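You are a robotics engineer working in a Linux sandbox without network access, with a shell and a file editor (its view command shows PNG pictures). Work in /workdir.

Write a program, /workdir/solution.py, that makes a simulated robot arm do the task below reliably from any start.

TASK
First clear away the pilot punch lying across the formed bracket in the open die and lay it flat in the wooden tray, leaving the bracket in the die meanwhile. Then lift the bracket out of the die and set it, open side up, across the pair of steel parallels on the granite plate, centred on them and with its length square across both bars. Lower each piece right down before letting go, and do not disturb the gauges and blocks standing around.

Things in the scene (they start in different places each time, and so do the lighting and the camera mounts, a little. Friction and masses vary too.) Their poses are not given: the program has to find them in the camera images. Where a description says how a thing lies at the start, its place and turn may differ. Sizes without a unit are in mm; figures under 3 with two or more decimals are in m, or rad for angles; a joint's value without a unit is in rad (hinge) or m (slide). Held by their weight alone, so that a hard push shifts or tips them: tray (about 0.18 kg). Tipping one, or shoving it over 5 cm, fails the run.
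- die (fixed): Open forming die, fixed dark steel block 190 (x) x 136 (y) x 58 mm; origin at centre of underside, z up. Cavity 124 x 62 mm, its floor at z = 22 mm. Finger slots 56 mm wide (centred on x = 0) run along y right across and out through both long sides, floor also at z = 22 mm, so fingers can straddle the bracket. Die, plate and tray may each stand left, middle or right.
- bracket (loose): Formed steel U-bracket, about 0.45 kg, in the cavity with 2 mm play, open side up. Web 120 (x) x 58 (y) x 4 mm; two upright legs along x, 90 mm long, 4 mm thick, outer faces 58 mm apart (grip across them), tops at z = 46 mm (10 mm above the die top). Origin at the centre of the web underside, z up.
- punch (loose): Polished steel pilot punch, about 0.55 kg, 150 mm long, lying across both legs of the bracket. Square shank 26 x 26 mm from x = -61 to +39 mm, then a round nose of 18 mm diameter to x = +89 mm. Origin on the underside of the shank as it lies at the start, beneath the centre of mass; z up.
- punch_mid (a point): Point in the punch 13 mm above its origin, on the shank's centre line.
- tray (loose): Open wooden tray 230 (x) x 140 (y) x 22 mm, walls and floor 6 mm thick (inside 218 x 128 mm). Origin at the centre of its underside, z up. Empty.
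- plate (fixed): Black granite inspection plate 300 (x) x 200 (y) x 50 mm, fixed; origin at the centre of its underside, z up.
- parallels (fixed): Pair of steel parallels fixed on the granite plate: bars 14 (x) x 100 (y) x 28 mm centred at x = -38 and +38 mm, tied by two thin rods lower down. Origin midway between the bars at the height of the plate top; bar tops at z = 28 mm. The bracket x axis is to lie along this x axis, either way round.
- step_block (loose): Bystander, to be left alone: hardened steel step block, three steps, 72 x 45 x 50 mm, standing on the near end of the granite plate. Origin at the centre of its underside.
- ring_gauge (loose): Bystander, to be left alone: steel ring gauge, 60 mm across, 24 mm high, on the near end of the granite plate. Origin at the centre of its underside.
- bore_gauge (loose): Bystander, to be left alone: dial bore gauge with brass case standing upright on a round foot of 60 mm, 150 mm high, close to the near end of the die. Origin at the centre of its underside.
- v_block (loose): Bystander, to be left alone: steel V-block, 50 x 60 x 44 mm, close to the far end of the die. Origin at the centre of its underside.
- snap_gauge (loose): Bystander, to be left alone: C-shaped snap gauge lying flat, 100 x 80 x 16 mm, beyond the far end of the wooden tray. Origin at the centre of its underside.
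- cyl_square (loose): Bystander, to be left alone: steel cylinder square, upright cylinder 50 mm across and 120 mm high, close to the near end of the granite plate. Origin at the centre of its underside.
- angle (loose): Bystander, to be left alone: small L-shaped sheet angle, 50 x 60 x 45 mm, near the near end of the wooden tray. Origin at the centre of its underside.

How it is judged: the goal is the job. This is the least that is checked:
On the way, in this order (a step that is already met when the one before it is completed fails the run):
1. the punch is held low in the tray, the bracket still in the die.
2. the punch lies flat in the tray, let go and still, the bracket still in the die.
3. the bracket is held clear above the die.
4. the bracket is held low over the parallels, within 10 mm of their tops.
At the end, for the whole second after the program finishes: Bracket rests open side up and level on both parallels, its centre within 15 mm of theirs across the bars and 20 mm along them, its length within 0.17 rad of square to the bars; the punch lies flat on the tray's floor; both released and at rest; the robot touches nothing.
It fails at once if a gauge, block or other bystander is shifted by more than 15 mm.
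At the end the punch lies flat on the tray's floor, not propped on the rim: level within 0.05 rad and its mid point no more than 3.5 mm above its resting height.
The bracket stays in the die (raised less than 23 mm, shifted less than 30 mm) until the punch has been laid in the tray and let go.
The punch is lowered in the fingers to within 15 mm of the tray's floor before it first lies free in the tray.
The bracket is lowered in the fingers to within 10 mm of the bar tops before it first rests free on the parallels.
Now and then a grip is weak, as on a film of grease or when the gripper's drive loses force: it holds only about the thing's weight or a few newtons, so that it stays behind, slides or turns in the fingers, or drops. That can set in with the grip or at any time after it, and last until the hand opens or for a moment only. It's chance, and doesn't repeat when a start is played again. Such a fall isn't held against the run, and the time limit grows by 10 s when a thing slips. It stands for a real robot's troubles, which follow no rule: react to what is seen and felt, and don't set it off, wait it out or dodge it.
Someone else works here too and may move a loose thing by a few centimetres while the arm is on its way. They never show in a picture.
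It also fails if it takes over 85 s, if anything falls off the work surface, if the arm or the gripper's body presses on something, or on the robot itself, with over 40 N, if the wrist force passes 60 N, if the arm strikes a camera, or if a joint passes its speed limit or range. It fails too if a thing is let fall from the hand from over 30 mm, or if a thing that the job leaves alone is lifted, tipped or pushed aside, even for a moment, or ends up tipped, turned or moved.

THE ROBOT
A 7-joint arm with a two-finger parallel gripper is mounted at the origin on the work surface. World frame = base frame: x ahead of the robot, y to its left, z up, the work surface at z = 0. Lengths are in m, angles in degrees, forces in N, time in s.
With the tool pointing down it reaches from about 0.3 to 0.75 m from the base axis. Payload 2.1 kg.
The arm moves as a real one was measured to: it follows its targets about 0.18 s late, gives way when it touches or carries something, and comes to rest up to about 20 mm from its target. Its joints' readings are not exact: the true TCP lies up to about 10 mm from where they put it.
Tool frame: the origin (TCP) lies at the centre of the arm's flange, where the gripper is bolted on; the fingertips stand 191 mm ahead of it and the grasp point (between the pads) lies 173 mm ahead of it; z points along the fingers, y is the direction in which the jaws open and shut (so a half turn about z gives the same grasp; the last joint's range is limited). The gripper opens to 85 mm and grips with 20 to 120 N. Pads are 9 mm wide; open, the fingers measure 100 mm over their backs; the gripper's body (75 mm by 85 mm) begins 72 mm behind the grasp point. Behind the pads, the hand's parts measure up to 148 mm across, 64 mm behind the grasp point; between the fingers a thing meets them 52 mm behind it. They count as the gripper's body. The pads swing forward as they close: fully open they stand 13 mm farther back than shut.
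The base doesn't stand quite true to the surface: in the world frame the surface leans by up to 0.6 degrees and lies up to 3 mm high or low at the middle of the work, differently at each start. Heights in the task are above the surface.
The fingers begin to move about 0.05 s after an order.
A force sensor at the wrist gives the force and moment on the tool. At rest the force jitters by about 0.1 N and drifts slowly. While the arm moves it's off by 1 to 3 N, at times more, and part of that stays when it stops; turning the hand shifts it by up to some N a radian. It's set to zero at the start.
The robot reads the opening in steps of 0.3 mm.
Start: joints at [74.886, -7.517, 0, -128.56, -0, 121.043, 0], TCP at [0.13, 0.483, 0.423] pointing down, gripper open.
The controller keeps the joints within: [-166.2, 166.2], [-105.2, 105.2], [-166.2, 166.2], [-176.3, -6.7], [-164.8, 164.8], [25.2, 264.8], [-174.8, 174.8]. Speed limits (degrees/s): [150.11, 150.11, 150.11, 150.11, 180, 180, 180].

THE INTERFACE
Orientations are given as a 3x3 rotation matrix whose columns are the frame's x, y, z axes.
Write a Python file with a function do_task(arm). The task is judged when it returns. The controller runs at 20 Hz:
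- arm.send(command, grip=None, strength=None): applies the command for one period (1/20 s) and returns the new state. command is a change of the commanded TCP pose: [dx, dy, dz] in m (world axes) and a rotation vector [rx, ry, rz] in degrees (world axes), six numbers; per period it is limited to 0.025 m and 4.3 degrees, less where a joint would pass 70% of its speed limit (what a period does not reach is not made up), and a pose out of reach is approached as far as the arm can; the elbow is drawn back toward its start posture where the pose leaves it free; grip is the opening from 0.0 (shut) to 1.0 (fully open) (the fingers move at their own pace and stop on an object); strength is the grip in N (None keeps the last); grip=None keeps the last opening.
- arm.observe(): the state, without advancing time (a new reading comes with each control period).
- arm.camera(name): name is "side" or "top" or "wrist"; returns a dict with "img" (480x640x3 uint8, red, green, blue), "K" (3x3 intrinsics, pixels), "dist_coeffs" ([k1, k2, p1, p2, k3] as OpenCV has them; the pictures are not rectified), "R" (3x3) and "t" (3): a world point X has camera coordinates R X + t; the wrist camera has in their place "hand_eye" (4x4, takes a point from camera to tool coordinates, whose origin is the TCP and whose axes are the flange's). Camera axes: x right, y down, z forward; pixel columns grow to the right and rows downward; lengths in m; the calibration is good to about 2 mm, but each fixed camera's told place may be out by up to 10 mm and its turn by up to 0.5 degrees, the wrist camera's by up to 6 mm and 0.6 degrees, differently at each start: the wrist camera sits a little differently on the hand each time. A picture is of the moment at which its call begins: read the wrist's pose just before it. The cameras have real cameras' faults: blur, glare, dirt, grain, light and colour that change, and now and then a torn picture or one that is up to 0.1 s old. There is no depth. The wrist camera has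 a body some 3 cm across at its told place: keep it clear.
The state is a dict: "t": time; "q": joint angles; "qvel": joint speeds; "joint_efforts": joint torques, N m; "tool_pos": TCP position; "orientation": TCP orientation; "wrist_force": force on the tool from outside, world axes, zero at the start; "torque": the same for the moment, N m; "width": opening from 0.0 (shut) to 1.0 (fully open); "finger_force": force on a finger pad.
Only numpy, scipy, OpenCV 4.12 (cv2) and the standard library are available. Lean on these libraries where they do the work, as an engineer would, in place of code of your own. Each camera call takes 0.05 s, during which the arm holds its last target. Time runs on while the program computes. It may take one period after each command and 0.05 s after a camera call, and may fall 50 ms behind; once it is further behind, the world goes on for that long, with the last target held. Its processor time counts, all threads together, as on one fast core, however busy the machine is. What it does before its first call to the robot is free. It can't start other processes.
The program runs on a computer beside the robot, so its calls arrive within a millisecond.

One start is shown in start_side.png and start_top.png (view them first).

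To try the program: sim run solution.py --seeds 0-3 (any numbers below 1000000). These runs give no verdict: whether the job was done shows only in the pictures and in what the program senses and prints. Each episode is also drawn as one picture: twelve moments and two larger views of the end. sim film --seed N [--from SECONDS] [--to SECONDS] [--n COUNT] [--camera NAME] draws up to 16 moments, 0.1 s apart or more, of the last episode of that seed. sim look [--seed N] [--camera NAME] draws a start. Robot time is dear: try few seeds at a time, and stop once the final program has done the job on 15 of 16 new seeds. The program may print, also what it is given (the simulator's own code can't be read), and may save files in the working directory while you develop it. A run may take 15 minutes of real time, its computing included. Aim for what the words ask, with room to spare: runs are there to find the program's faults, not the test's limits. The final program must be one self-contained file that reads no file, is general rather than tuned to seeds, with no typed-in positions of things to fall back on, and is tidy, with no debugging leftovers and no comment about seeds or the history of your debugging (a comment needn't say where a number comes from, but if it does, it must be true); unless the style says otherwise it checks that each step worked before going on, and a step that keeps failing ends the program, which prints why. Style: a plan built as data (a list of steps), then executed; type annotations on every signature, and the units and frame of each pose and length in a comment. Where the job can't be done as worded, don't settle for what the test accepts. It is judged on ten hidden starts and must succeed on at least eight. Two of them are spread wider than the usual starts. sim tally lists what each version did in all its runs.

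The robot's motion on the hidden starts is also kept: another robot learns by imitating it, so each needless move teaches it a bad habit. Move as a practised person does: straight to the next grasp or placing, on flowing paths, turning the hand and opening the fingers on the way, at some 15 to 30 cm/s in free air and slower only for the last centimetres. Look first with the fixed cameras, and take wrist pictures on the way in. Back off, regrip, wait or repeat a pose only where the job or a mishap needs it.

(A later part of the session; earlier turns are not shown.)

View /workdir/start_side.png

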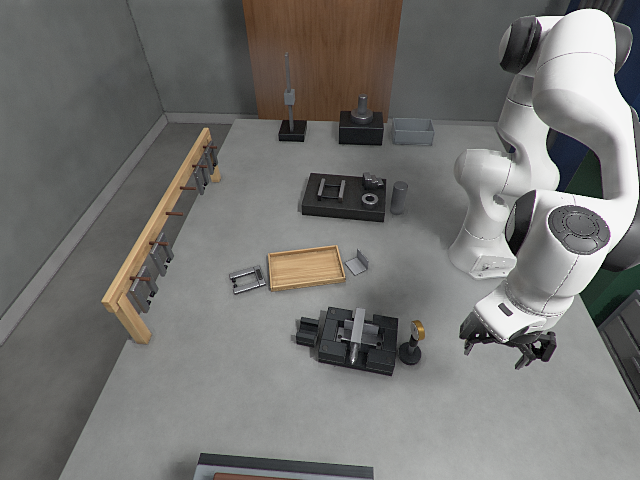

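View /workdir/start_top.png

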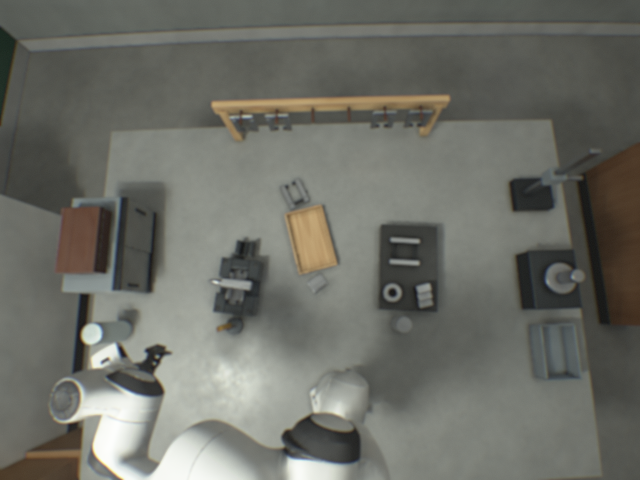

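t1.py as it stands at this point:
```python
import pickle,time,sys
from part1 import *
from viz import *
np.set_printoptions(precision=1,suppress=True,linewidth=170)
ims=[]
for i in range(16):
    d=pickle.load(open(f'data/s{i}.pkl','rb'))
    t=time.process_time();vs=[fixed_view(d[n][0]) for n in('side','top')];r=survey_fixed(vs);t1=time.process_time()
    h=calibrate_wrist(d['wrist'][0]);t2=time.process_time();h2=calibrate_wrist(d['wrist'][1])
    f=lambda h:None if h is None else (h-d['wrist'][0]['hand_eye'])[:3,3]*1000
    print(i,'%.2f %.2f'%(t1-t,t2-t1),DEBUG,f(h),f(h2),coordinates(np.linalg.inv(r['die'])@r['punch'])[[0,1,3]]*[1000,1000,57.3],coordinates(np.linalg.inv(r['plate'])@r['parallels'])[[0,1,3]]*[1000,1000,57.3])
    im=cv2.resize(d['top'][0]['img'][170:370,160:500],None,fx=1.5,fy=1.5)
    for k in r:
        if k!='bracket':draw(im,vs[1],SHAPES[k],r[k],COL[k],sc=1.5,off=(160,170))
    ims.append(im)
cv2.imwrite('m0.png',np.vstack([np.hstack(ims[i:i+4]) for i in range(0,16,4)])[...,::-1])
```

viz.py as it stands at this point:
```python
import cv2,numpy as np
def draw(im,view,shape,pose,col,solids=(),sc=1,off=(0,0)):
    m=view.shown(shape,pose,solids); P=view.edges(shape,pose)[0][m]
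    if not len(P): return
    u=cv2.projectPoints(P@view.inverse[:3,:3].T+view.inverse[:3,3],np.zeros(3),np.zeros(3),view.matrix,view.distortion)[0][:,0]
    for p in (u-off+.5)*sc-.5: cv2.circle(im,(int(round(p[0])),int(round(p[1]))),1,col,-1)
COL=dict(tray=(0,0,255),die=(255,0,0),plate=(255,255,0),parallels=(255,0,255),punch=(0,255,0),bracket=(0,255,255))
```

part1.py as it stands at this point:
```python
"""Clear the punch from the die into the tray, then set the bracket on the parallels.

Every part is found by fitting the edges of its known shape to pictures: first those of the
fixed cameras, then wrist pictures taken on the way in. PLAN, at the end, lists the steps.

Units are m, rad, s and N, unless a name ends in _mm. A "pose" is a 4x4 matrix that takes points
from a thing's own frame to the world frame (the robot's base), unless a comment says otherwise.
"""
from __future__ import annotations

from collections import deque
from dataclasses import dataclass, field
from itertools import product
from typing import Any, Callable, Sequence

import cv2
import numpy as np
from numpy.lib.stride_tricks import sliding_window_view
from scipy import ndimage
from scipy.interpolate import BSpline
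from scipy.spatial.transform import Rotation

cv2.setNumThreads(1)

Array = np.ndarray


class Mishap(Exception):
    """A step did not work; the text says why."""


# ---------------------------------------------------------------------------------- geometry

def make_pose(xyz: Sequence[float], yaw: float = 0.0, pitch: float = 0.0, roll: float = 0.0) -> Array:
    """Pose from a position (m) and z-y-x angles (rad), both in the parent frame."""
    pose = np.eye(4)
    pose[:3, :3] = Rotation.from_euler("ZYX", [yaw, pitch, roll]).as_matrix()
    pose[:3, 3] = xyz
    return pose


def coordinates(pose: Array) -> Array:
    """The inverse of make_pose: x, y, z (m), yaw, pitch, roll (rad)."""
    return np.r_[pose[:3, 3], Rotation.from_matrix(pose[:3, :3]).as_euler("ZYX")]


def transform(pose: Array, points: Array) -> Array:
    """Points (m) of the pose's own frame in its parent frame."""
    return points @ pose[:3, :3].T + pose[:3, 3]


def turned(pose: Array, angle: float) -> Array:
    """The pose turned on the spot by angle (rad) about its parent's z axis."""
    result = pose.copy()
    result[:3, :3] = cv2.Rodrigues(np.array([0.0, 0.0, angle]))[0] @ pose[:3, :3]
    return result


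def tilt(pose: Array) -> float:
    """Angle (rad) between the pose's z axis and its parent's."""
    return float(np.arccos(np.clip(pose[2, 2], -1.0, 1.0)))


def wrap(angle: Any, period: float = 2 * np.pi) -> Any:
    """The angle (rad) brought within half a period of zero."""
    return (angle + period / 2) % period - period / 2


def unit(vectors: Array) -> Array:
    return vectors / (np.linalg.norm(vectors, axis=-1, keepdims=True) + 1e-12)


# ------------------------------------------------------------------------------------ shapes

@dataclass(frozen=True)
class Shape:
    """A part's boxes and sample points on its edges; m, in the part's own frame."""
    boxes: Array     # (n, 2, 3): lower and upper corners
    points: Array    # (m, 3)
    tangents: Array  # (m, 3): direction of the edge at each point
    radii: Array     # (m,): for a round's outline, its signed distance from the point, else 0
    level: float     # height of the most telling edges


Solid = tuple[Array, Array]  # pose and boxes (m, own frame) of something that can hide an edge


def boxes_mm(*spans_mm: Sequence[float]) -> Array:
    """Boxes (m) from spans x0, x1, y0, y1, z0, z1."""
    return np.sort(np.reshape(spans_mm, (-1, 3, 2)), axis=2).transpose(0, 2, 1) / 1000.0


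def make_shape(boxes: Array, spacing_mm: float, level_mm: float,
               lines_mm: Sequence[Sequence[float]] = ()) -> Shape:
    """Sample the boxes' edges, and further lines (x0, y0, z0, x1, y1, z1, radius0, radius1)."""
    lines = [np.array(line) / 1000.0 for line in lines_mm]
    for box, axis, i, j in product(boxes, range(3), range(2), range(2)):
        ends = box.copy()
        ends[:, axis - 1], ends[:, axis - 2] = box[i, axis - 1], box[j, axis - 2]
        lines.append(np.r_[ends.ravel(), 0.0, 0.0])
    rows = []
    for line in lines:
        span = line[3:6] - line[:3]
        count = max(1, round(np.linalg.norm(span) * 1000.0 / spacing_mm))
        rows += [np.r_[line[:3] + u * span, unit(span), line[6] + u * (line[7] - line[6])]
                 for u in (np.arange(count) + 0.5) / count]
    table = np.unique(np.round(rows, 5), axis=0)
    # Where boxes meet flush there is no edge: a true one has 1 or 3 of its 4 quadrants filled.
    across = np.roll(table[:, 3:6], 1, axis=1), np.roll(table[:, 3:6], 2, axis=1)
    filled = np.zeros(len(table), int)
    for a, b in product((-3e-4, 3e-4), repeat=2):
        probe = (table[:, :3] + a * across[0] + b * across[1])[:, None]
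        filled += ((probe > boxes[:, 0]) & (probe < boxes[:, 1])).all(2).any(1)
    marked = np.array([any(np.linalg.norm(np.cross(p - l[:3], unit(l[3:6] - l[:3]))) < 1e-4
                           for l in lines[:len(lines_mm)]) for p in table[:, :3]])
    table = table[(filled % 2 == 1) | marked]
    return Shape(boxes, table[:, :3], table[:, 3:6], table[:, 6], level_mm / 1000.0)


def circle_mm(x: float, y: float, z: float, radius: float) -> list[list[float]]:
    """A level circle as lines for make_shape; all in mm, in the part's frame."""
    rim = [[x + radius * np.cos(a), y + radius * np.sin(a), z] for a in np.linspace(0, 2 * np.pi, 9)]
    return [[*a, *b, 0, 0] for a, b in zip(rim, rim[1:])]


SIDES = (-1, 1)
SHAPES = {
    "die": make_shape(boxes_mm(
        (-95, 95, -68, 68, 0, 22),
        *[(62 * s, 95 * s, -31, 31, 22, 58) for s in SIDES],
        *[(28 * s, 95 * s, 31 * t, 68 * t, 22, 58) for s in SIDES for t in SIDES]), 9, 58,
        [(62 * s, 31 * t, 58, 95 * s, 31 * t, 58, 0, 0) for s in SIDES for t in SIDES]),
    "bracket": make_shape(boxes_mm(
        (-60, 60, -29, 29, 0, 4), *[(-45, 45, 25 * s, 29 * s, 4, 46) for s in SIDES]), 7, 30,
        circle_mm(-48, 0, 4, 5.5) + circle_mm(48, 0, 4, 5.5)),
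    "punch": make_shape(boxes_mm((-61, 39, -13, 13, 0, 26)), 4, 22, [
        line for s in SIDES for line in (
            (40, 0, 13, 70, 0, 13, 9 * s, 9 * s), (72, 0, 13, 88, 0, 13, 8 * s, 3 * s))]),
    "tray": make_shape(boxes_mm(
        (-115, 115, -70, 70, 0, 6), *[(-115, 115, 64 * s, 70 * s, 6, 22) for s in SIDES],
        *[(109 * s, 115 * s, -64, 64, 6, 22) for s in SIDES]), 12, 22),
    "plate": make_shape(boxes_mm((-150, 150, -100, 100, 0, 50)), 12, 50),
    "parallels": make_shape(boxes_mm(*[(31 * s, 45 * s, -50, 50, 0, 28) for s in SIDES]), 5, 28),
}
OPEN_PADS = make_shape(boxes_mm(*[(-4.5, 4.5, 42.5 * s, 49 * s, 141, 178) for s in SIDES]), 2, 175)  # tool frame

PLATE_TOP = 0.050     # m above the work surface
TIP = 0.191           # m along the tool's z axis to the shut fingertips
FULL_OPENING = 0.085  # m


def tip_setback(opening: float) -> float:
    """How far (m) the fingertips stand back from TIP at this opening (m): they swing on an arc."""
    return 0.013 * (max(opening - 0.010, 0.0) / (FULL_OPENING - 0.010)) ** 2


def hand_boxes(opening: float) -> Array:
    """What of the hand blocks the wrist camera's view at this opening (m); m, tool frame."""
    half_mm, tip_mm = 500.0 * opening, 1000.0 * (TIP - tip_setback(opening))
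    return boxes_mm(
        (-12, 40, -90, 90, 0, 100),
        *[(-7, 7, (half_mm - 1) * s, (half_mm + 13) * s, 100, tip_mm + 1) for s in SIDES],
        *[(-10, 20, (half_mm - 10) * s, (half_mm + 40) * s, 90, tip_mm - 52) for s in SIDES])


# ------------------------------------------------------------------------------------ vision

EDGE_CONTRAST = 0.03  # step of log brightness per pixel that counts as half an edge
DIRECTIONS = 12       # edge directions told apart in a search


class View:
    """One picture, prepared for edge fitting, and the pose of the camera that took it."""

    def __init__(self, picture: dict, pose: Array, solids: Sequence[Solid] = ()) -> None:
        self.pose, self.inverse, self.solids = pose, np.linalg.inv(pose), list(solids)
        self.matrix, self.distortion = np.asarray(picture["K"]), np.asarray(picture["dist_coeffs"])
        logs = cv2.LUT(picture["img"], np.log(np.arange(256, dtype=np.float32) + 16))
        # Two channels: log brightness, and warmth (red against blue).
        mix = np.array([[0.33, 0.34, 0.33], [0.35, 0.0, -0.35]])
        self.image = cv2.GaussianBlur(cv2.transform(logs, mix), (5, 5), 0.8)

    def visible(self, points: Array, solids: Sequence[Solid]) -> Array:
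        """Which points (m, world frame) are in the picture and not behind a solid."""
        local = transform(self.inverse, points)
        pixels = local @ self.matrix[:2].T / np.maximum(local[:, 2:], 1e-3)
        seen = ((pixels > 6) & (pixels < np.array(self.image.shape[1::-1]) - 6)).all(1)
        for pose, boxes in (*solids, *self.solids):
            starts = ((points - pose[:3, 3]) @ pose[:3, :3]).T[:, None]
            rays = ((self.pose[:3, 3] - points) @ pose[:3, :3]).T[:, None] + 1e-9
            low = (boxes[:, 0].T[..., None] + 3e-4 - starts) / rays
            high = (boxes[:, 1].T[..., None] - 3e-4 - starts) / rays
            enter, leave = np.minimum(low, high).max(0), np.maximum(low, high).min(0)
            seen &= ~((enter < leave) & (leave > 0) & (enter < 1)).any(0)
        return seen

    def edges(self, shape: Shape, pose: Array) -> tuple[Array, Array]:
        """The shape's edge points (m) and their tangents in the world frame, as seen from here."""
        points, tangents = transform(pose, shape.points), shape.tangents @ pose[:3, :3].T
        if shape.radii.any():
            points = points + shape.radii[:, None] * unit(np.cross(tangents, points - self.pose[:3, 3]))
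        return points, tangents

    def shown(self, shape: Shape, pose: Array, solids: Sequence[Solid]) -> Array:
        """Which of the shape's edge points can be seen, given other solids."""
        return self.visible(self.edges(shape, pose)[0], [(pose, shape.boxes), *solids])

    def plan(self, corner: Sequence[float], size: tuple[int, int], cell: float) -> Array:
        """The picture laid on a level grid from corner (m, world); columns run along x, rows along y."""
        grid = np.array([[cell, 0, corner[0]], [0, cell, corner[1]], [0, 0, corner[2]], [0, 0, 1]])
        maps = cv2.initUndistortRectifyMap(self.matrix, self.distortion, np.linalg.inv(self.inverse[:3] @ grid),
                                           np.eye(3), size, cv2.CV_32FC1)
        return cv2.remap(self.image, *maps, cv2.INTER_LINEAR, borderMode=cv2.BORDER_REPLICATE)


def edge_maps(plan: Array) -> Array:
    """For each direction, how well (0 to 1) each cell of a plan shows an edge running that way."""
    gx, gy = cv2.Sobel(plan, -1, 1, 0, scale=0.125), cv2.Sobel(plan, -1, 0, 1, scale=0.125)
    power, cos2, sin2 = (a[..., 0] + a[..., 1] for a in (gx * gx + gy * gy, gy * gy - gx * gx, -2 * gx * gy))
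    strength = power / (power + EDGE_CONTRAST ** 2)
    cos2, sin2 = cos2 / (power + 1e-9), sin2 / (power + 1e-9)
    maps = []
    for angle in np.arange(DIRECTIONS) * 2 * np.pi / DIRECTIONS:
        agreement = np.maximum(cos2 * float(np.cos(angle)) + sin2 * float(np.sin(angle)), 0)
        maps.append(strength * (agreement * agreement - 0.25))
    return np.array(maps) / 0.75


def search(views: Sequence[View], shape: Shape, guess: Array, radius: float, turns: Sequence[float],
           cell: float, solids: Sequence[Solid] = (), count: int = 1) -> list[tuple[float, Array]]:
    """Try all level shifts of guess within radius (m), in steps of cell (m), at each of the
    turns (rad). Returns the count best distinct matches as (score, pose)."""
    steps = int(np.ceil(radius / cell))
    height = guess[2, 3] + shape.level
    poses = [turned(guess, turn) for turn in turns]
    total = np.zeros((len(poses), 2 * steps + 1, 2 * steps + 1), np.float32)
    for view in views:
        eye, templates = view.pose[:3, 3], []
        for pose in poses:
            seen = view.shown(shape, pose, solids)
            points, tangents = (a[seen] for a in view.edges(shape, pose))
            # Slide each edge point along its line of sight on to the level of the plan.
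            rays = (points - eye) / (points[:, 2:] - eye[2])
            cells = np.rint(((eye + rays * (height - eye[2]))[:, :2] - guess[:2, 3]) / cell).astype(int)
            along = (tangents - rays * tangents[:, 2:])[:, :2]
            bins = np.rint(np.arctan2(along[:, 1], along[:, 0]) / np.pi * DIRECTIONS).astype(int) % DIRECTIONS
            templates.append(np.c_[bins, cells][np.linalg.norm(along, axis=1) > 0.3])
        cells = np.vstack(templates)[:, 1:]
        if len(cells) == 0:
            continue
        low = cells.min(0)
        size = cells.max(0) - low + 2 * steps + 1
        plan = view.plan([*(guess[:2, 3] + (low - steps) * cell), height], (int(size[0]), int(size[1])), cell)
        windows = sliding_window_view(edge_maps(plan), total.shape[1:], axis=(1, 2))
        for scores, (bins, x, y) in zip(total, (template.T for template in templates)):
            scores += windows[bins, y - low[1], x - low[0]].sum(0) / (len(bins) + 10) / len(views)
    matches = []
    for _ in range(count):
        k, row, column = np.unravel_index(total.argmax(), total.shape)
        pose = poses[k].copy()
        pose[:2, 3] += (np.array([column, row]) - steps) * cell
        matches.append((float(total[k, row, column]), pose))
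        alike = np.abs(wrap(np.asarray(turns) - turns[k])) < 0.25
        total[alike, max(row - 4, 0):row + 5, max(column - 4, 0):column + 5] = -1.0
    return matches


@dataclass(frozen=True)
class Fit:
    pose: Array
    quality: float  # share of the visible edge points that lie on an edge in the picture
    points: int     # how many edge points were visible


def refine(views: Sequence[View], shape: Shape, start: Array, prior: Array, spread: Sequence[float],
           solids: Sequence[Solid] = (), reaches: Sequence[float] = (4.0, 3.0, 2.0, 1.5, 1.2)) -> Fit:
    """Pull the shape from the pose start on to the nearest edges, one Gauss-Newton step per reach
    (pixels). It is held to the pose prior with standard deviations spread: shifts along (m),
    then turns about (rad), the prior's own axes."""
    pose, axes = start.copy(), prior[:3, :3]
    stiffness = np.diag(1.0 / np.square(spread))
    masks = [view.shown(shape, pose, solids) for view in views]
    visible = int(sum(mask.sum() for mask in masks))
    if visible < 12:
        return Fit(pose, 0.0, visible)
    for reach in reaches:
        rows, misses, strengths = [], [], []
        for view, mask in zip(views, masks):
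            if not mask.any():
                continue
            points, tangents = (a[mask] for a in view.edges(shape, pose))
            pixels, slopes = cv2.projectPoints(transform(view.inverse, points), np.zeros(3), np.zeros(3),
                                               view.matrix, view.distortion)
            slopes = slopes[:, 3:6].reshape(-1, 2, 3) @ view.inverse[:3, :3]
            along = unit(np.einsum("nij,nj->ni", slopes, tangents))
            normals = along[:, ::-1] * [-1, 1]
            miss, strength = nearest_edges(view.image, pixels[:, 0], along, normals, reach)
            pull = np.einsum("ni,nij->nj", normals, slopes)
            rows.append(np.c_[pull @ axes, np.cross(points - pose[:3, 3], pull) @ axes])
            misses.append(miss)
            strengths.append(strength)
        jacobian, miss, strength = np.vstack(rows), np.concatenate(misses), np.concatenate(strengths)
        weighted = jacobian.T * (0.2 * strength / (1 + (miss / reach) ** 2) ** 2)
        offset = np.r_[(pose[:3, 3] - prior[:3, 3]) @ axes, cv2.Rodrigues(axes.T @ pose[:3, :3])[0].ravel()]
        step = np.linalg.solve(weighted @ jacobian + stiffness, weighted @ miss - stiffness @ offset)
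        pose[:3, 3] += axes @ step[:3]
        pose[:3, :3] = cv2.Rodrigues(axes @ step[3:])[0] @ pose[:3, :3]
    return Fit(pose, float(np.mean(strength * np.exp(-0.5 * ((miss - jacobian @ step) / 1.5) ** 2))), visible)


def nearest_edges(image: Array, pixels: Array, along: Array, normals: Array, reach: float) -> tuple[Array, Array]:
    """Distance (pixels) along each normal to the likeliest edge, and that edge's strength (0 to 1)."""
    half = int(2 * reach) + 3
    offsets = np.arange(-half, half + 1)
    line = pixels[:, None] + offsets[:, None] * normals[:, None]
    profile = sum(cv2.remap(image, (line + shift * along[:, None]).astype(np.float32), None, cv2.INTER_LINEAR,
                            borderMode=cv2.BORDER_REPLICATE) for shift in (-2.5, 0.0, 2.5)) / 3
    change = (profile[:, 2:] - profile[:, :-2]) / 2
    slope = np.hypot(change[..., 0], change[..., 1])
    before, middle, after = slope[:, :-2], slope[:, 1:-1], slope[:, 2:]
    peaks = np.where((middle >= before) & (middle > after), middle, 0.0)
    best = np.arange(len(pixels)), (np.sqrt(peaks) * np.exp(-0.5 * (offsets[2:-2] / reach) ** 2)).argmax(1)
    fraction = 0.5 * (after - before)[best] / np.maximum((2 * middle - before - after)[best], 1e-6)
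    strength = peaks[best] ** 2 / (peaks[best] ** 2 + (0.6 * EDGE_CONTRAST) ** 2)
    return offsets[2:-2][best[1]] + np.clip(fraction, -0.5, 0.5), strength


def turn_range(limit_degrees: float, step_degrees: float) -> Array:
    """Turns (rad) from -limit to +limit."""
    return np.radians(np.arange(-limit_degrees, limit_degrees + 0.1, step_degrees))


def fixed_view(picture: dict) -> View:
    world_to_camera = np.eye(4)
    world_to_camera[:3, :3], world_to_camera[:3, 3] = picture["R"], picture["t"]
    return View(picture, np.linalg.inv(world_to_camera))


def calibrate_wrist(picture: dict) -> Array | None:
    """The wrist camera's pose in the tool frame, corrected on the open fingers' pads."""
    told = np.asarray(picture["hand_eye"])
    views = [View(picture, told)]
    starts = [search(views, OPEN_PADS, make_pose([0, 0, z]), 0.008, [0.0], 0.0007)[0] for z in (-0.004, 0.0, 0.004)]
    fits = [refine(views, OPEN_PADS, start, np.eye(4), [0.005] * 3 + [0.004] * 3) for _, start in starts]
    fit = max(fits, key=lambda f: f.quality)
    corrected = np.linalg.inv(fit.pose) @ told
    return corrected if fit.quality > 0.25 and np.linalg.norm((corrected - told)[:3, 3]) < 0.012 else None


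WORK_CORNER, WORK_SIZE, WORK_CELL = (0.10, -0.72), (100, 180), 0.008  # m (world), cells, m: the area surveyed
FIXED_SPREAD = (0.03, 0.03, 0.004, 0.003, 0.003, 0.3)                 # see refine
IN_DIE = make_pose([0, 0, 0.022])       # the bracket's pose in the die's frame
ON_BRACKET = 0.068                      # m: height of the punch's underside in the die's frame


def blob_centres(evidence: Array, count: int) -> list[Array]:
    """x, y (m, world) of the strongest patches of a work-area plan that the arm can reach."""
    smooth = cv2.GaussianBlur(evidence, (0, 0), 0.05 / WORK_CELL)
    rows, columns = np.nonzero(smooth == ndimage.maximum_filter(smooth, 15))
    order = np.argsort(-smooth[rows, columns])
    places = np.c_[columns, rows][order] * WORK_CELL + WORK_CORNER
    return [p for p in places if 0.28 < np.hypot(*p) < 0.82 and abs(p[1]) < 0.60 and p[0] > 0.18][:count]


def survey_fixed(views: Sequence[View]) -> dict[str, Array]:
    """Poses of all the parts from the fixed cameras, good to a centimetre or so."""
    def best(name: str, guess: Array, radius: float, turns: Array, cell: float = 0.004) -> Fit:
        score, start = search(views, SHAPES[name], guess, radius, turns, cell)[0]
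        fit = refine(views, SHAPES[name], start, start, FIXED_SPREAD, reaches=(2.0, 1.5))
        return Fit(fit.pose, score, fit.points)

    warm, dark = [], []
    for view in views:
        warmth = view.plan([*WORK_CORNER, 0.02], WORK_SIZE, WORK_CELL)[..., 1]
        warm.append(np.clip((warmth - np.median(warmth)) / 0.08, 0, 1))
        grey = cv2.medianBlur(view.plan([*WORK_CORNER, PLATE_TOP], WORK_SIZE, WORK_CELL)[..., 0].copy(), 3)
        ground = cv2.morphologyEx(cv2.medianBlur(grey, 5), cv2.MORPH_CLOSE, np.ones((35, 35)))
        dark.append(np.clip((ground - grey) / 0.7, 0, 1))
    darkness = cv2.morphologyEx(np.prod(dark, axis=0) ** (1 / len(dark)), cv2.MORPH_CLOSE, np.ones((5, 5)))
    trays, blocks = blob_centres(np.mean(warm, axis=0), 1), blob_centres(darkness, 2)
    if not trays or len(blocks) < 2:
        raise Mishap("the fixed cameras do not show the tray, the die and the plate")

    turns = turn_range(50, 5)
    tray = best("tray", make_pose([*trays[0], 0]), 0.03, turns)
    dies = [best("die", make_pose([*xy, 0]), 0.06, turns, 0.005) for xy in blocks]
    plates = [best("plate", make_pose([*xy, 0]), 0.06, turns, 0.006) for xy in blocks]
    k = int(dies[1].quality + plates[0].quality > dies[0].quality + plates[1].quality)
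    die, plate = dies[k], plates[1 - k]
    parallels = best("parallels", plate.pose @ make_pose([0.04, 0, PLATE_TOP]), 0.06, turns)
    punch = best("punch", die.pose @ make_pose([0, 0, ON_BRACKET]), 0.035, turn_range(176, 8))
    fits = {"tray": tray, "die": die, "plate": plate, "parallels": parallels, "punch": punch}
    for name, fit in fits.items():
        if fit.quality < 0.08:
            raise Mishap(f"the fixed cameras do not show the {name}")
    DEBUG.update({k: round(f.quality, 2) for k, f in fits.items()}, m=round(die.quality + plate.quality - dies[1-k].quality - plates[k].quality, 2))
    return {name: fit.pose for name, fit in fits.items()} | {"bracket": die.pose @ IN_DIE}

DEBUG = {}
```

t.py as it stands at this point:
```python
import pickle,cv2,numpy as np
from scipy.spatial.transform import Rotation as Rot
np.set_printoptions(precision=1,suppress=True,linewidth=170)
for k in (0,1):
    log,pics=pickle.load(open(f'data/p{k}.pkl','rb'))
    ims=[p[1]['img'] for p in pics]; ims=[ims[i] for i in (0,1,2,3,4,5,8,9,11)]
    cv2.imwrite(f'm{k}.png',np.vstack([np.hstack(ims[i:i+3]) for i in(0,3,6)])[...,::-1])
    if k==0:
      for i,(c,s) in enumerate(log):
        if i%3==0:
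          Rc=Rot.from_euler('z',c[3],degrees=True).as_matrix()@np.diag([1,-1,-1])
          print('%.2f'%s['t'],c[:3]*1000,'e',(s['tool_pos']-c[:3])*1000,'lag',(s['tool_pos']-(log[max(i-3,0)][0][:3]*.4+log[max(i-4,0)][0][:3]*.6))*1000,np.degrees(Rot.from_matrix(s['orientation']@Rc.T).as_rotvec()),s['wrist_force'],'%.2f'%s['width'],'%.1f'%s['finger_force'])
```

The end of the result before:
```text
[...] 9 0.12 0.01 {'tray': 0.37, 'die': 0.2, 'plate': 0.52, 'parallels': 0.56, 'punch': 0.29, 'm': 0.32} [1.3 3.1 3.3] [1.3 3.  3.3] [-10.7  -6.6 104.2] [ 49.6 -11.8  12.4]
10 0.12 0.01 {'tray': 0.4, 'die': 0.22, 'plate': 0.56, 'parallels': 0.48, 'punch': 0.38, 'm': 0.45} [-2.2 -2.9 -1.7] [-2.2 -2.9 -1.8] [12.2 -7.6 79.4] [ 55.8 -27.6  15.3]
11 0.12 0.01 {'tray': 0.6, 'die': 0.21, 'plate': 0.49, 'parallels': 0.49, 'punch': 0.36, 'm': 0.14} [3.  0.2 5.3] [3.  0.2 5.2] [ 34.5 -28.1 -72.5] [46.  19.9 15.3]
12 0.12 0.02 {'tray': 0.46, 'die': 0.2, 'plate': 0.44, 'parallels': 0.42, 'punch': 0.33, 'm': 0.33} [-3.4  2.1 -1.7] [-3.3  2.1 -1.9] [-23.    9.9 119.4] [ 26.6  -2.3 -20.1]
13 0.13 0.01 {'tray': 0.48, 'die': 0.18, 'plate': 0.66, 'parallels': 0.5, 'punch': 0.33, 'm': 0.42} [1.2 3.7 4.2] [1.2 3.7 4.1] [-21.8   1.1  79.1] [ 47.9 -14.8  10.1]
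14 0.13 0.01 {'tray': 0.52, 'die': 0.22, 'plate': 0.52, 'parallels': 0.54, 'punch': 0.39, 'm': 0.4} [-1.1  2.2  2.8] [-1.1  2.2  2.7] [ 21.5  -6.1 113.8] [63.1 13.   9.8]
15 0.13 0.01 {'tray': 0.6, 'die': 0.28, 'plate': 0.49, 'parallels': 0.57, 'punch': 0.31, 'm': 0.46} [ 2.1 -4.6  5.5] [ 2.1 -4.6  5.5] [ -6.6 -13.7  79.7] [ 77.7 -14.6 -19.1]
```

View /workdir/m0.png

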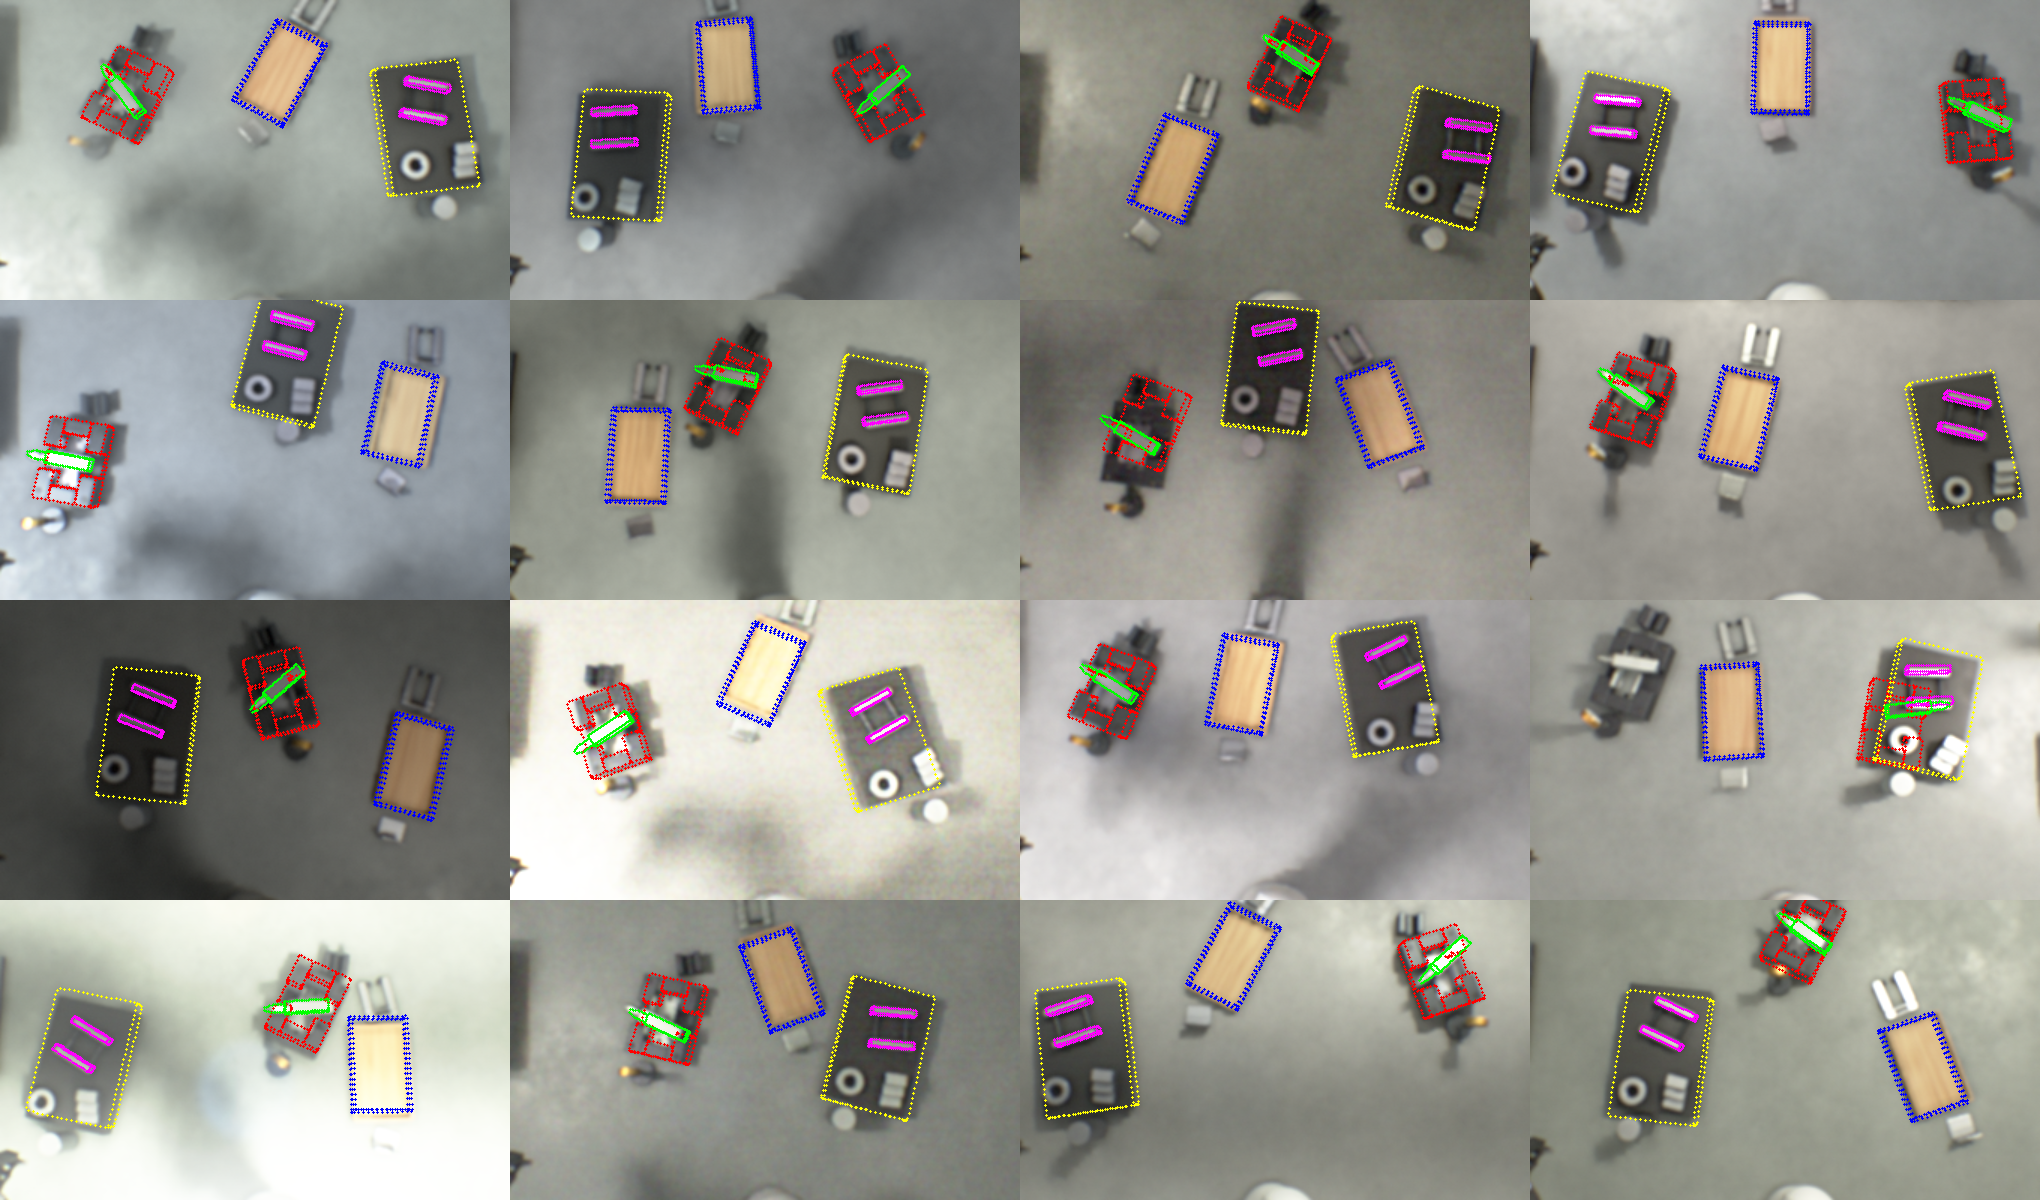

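```bash
cd /workdir; python3 - <<'E'
s=open('part1.py').read()
a=s.index("    trays, blocks = blob_centres"); b=s.index("    fits = {\"tray\"")
s=s[:a]+'''    blocks, turns = blob_centres(darkness, 5), turn_range(50, 5)

    plate = best("plate", [make_pose([*xy, 0]) for xy in blocks[:3]], 0.07, turns, 0.007)
    # The cameras' told places disagree a little: shift each to agree on the plate.
    seen_at = [refine([view], SHAPES["plate"], search([view], SHAPES["plate"], plate.pose, 0.024, [0.0], 0.004)[0][1],
                      plate.pose, FIXED_SPREAD).pose[:2, 3] for view in views]
    plate.pose[:2, 3] = np.mean(seen_at, axis=0)
    for view, xy in zip(views, seen_at):
        view.pose[:2, 3] += plate.pose[:2, 3] - xy
        view.inverse = np.linalg.inv(view.pose)
    parallels = best("parallels", [plate.pose @ make_pose([0.04, 0, PLATE_TOP])], 0.06, turns)
    tray = best("tray", [make_pose([*xy, 0]) for xy in blob_centres(np.mean(warm, axis=0), 1)], 0.03, turns)
    blocks = [xy for xy in blocks if np.linalg.norm(xy - plate.pose[:2, 3]) > 0.16
              and np.linalg.norm(xy - tray.pose[:2, 3]) > 0.12]
    die = best("die", [make_pose([*xy, 0]) for xy in blocks[:1]], 0.06, turns)
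    punch = best("punch", [die.pose @ make_pose([0, 0, ON_BRACKET])], 0.04, turn_range(176, 8))
'''+s[b:]
a=s.index("    def best(name"); b=s.index("    warm, dark")
s=s[:a]+'''    def best(name: str, guesses: Sequence[Array], radius: float, turns: Array, cell: float = 0.004) -> Fit:
        score, start = max((search(views, SHAPES[name], guess, radius, turns, cell)[0] for guess in guesses),
                           key=lambda match: match[0], default=(0.0, np.eye(4)))
        if score < 0.08:
            raise Mishap(f"the fixed cameras do not show the {name}")
        fit = refine(views, SHAPES[name], start, start, FIXED_SPREAD, reaches=(2.0, 1.5))
        return Fit(fit.pose, score, fit.points)

'''+s[b:]
a=s.index("    for name, fit in fits.items():"); b=s.index("    return {name: fit.pose")
s=s[:a]+"    DEBUG.update({k: round(f.quality, 2) for k, f in fits.items()})\n"+s[b:]
s=s.replace("42.5 * s, 49 * s","43 * s, 49.5 * s")
open('part1.py','w').write(s)
E
OMP_NUM_THREADS=1 python3 t1.py; cat > t2.py <<'E'
import pickle,time,sys
from part1 import *
from viz import *
np.set_printoptions(precision=1,suppress=True,linewidth=170)
ims=[]
for k in (0,1):
    d=pickle.load(open(f'data/s{k}.pkl','rb')); r=survey_fixed([fixed_view(d[n][0]) for n in('side','top')]); h=calibrate_wrist(d['wrist'][0])
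    log,pics=pickle.load(open(f'data/p{k}.pkl','rb'))
    for i,(s,p) in enumerate(pics[:12]):
        T=np.eye(4);T[:3,:3]=s['orientation'];T[:3,3]=s['tool_pos']
        t=time.process_time();v=View(p,T@h,[(T,hand_boxes(s['width']*.085))]);t1=time.process_time()
        im=p['img'].copy()
        for n in (['die','punch','bracket'] if i<4 else ['tray'] if i<7 else ['parallels']):
            sol=[(r[m],SHAPES[m].boxes) for m in('die','punch','bracket') if m!=n and i<4]
            t2=time.process_time()
            if n=='bracket': sc,st=0,r['die']@IN_DIE;pr=st;sp=[.002,.002,.001,.003,.003,.02]
            else:
                sc,st=search([v],SHAPES[n],r[n],.05,turn_range(9,3),.002,sol)[0];pr=st;sp=[.01,.01,.006,.015,.015,.1]
            t3=time.process_time()
            f=refine([v],SHAPES[n],st,pr,sp,sol);t4=time.process_time();r[n]=f.pose
            print(k,i,n,'%.2f %.2f %d/%d'%(sc,f.quality,f.points,len(SHAPES[n].points)),coordinates(f.pose)*[1e3,1e3,1e3,57.3,57.3,57.3],np.array([t1-t,t3-t2,t4-t3])*1e3)
            draw(im,v,SHAPES[n],f.pose,COL[n],sol)
        if i in(1,3,5,11): ims.append(im)
cv2.imwrite('m1.png',np.vstack([np.hstack(ims[i:i+3]) for i in (0,4)]+[np.hstack([ims[3],ims[7],ims[7]])])[...,::-1])
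E
OMP_NUM_THREADS=1 python3 t2.py
```

View /workdir/m1.png

```text
0 0.12 0.01 {'tray': 0.54, 'die': 0.2, 'plate': 0.6, 'parallels': 0.53, 'punch': 0.3} [-3.2  2.5  0.4] [-3.2  2.5  0.7] [-10.2   3.7  61.8] [ 57.3   8.7 -13.4]
1 0.11 0.01 {'tray': 0.56, 'die': 0.29, 'plate': 0.6, 'parallels': 0.62, 'punch': 0.41} [-2.1 -3.5 -0.4] [-2.  -3.4  0.1] [ -4.6 -10.5 104.3] [63.6  5.6  7.1]
2 0.12 0.01 {'tray': 0.58, 'die': 0.29, 'plate': 0.61, 'parallels': 0.45, 'punch': 0.41} [-1.7  2.8  4.5] [-1.7  2.8  4.5] [ 9.4 -0.  80.8] [ 45.4 -21.7   9.2]
3 0.11 0.01 {'tray': 0.65, 'die': 0.28, 'plate': 0.52, 'parallels': 0.57, 'punch': 0.38} [0.8 0.6 2.4] [0.8 0.6 2.4] [ 8.7  2.  61.4] [56.8 -6.5  6.8]
4 0.12 0.01 {'tray': 0.44, 'die': 0.25, 'plate': 0.66, 'parallels': 0.6, 'punch': 0.38} [ 5.   1.7 -2.6] [ 5.   1.7 -2.4] [ -2.1 -12.6  89.5] [40.6 11.9  0. ]
5 0.11 0.01 {'tray': 0.57, 'die': 0.21, 'plate': 0.64, 'parallels': 0.58, 'punch': 0.45} [ 1.4  0.4 -4. ] [ 1.4  0.4 -4. ] [ 18.7  -4.2 103. ] [46.2 -5.3 19.8]
6 0.11 0.01 {'tray': 0.49, 'die': 0.2, 'plate': 0.67, 'parallels': 0.61, 'punch': 0.35} [0.1 2.2 4.6] [0.2 2.2 4.2] [-44.9   8.1  78. ] [54.5 -7.6 18.1]
7 0.11 0.01 {'tray': 0.61, 'die': 0.34, 'plate': 0.67, 'parallels': 0.55, 'punch': 0.43} [-0.1 -1.1 -0.2] [-0.1 -1.1 -0.2] [13.3  1.3 72.8] [ 55.2  -3.3 -19.1]
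8 0.11 0.01 {'tray': 0.59, 'die': 0.28, 'plate': 0.62, 'parallels': 0.62, 'punch': 0.41} [-0.7 -1.8  1.8] [-0.7 -1.8  2. ] [  3.2   0.4 114.9] [ 51.4   7.9 -15.9]
9 0.11 0.01 {'tray': 0.5, 'die': 0.24, 'plate': 0.53, 'parallels': 0.62, 'punch': 0.27} [0.5 2.8 1.1] [0.5 2.8 0.9] [-11.7   4.9  96.5] [50.   6.3 13.8]
10 0.11 0.01 {'tray': 0.5, 'die': 0.28, 'plate': 0.58, 'parallels': 0.54, 'punch': 0.41} [-3.  -3.1 -3.9] [-3.  -3.1 -3.8] [11.1 -7.1 78.8] [ 57.2 -21.4  17.3]
11 0.11 0.01 {'tray': 0.59, 'die': 0.28, 'plate': 0.51, 'parallels': 0.56, 'punch': 0.33} [ 2.3 -0.   4. ] [2.3 0.  0.6] [30.9 -7.6 95.4] [48.4 14.4 15.5]
12 0.10 0.01 {'tray': 0.53, 'die': 0.29, 'plate': 0.46, 'parallels': 0.55, 'punch': 0.42} [-4.1  1.9 -2.7] [-4.1  1.9 -2.7] [  1.2   1.9 118.2] [ 43.7  -3.3 -20.1]
13 0.10 0.01 {'tray': 0.52, 'die': 0.2, 'plate': 0.63, 'parallels': 0.6, 'punch': 0.43} [0.5 3.3 1.4] [0.5 3.3 1.4] [-22.5   5.1  77.4] [ 44.5 -17.   10.8]
14 0.11 0.01 {'tray': 0.55, 'die': 0.29, 'plate': 0.55, 'parallels': 0.6, 'punch': 0.39} [-1.9  2.   1.4] [-1.8  1.9  1.3] [ 19.4  -4.5 112.9] [63.2 14.5  9.8]
15 0.11 0.01 {'tray': 0.59, 'die': 0.28, 'plate': 0.57, 'parallels': 0.58, 'punch': 0.34} [ 1.2 -4.9  2.7] [ 1.2 -4.9  2.8] [-5.5 -2.2 78.3] [ 60.2 -13.4 -19.5]
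0 0 die 0.47 0.75 218/344 [543.9 301.3   4.  -27.6  -0.2   0.5] [4.  8.2 3.8]
0 0 punch 0.47 0.78 122/172 [543.  299.1  75.3  35.4  -0.   -0.6] [4.  5.2 2.6]
0 0 bracket 0.00 0.66 112/236 [543.9 303.1  26.5 -27.1  -0.3   0.5] [4.  0.  2.4]
0 1 die 0.51 0.72 143/344 [541.5 303.4   6.4 -27.4  -0.5   0.8] [2.9 7.3 3.1]
0 1 punch 0.42 0.76 119/172 [541.2 300.7  74.7  35.9   0.   -0.7] [2.9 5.2 2.6]
0 1 bracket 0.00 0.72 124/236 [541.9 304.4  28.7 -27.1  -0.5   0.8] [2.9 0.  2.4]
0 2 die 0.55 0.68 140/344 [541.8 303.8   7.  -27.5  -0.3   1.3] [1.9 7.4 3.1]
0 2 punch 0.43 0.77 113/172 [540.8 301.   74.4  36.    0.1  -0.7] [1.9 5.1 2.6]
0 2 bracket 0.00 0.71 121/236 [541.8 304.7  29.2 -27.   -0.4   1.3] [1.9 0.  2.4]
0 3 die 0.55 0.70 159/344 [543.9 305.    6.6 -27.7  -0.3   1.1] [1.9 7.4 3.2]
0 3 punch 0.43 0.78 123/172 [542.3 299.9  74.3  35.7   0.1  -0.9] [1.9 5.1 2.5]
0 3 bracket 0.00 0.72 138/236 [543.1 304.1  28.7 -27.3  -0.3   1.1] [1.9 0.  2.5]
0 4 tray 0.71 0.75 188/258 [598.3 -79.2   3.4 -28.3   0.7  -0.5] [2.3 5.7 3. ]
0 5 tray 0.71 0.59 122/258 [594.8 -74.4   6.7 -28.1   0.8  -0.5] [1.9 4.9 2.5]
0 6 tray 0.77 0.79 188/258 [595.  -77.4   7.3 -28.3  -0.1  -0. ] [2.2 5.3 2.9]
0 7 parallels 0.58 0.79 162/232 [ 509.5 -400.3   53.5   -8.1   -1.    -0. ] [1.9 4.3 2.9]
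0 8 parallels 0.65 0.79 154/232 [ 509.8 -398.1   54.8   -8.2   -1.    -0.3] [2.1 3.8 2.5]
0 9 parallels 0.69 0.75 130/232 [ 510.3 -398.9   53.6   -8.2   -1.6   -0.4] [1.9 3.6 2.3]
0 10 parallels 0.67 0.76 121/232 [ 510.8 -399.2   52.7   -8.    -2.3   -0.3] [2.1 3.6 2.3]
0 11 parallels 0.65 0.77 122/232 [ 511.4 -398.4   52.5   -8.3   -3.1   -0.5] [1.9 3.6 2.3]
1 0 die 0.41 0.75 227/344 [ 537.2 -276.7    4.4   26.1    0.2   -0.8] [2.1 8.  3.7]
1 0 punch 0.53 0.71 134/172 [ 536.3 -282.6   66.3  130.1    0.2    0. ] [2.1 5.1 2.7]
1 0 bracket 0.00 0.75 109/236 [ 538.1 -276.    26.4   25.7    0.2   -0.8] [2.1 0.  2.3]
1 1 die 0.51 0.79 183/344 [ 537.8 -274.9    5.1   26.1    0.3   -1. ] [2.1 8.4 4. ]
1 1 punch 0.47 0.71 111/172 [ 536.  -281.6   64.2  130.4    0.3    0. ] [2.1 5.4 2.8]
1 1 bracket 0.00 0.75 108/236 [ 538.5 -274.2   27.    25.8    0.3   -1. ] [2.1 0.  2.5]
1 2 die 0.48 0.80 165/344 [ 538.  -274.5    4.9   26.2    0.4   -0.9] [2.1 7.6 3.5]
1 2 punch 0.48 0.71 101/172 [ 536.3 -282.    63.3  130.5    0.4    0. ] [2.1 5.2 2.6]
1 2 bracket 0.00 0.71 110/236 [ 538.8 -273.8   26.9   25.8    0.3   -0.9] [2.1 0.  2.4]
1 3 die 0.58 0.76 212/344 [ 538.  -276.2    5.3   26.     0.4   -1.1] [1.9 8.  3.9]
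1 3 punch 0.60 0.65 127/172 [ 540.3 -281.6   63.2  130.5    0.7   -0.5] [1.9 5.4 3. ]
1 3 bracket 0.00 0.79 136/236 [ 538.8 -275.5   27.3   25.4    0.4   -1.1] [1.9 0.  2.6]
1 4 tray 0.70 0.77 188/258 [626.2  93.6   2.9   2.5   0.1  -0.1] [1.9 5.2 3. ]
1 5 tray 0.80 0.75 122/258 [625.  101.9   3.4   2.5  -0.1   0.1] [1.9 4.6 2.5]
1 6 tray 0.79 0.78 188/258 [625.9  99.4   3.7   2.4  -0.   -0. ] [1.9 4.9 3. ]
1 7 parallels 0.70 0.79 169/232 [469.3 358.9  53.7   3.   -0.7  -0. ] [1.9 3.8 2.7]
1 8 parallels 0.67 0.81 161/232 [468.  360.2  53.6   3.1  -1.1  -0.2] [2.1 4.  2.8]
1 9 parallels 0.69 0.79 136/232 [468.  360.2  53.7   3.   -1.2  -0.4] [1.9 3.7 2.5]
1 10 parallels 0.68 0.78 106/232 [467.9 360.3  53.9   3.1  -1.2  -0.4] [1.9 3.5 2.3]
1 11 parallels 0.64 0.76 91/232 [467.8 360.3  54.5   3.1  -1.3  -0.3] [1.8 3.5 2.3]
```

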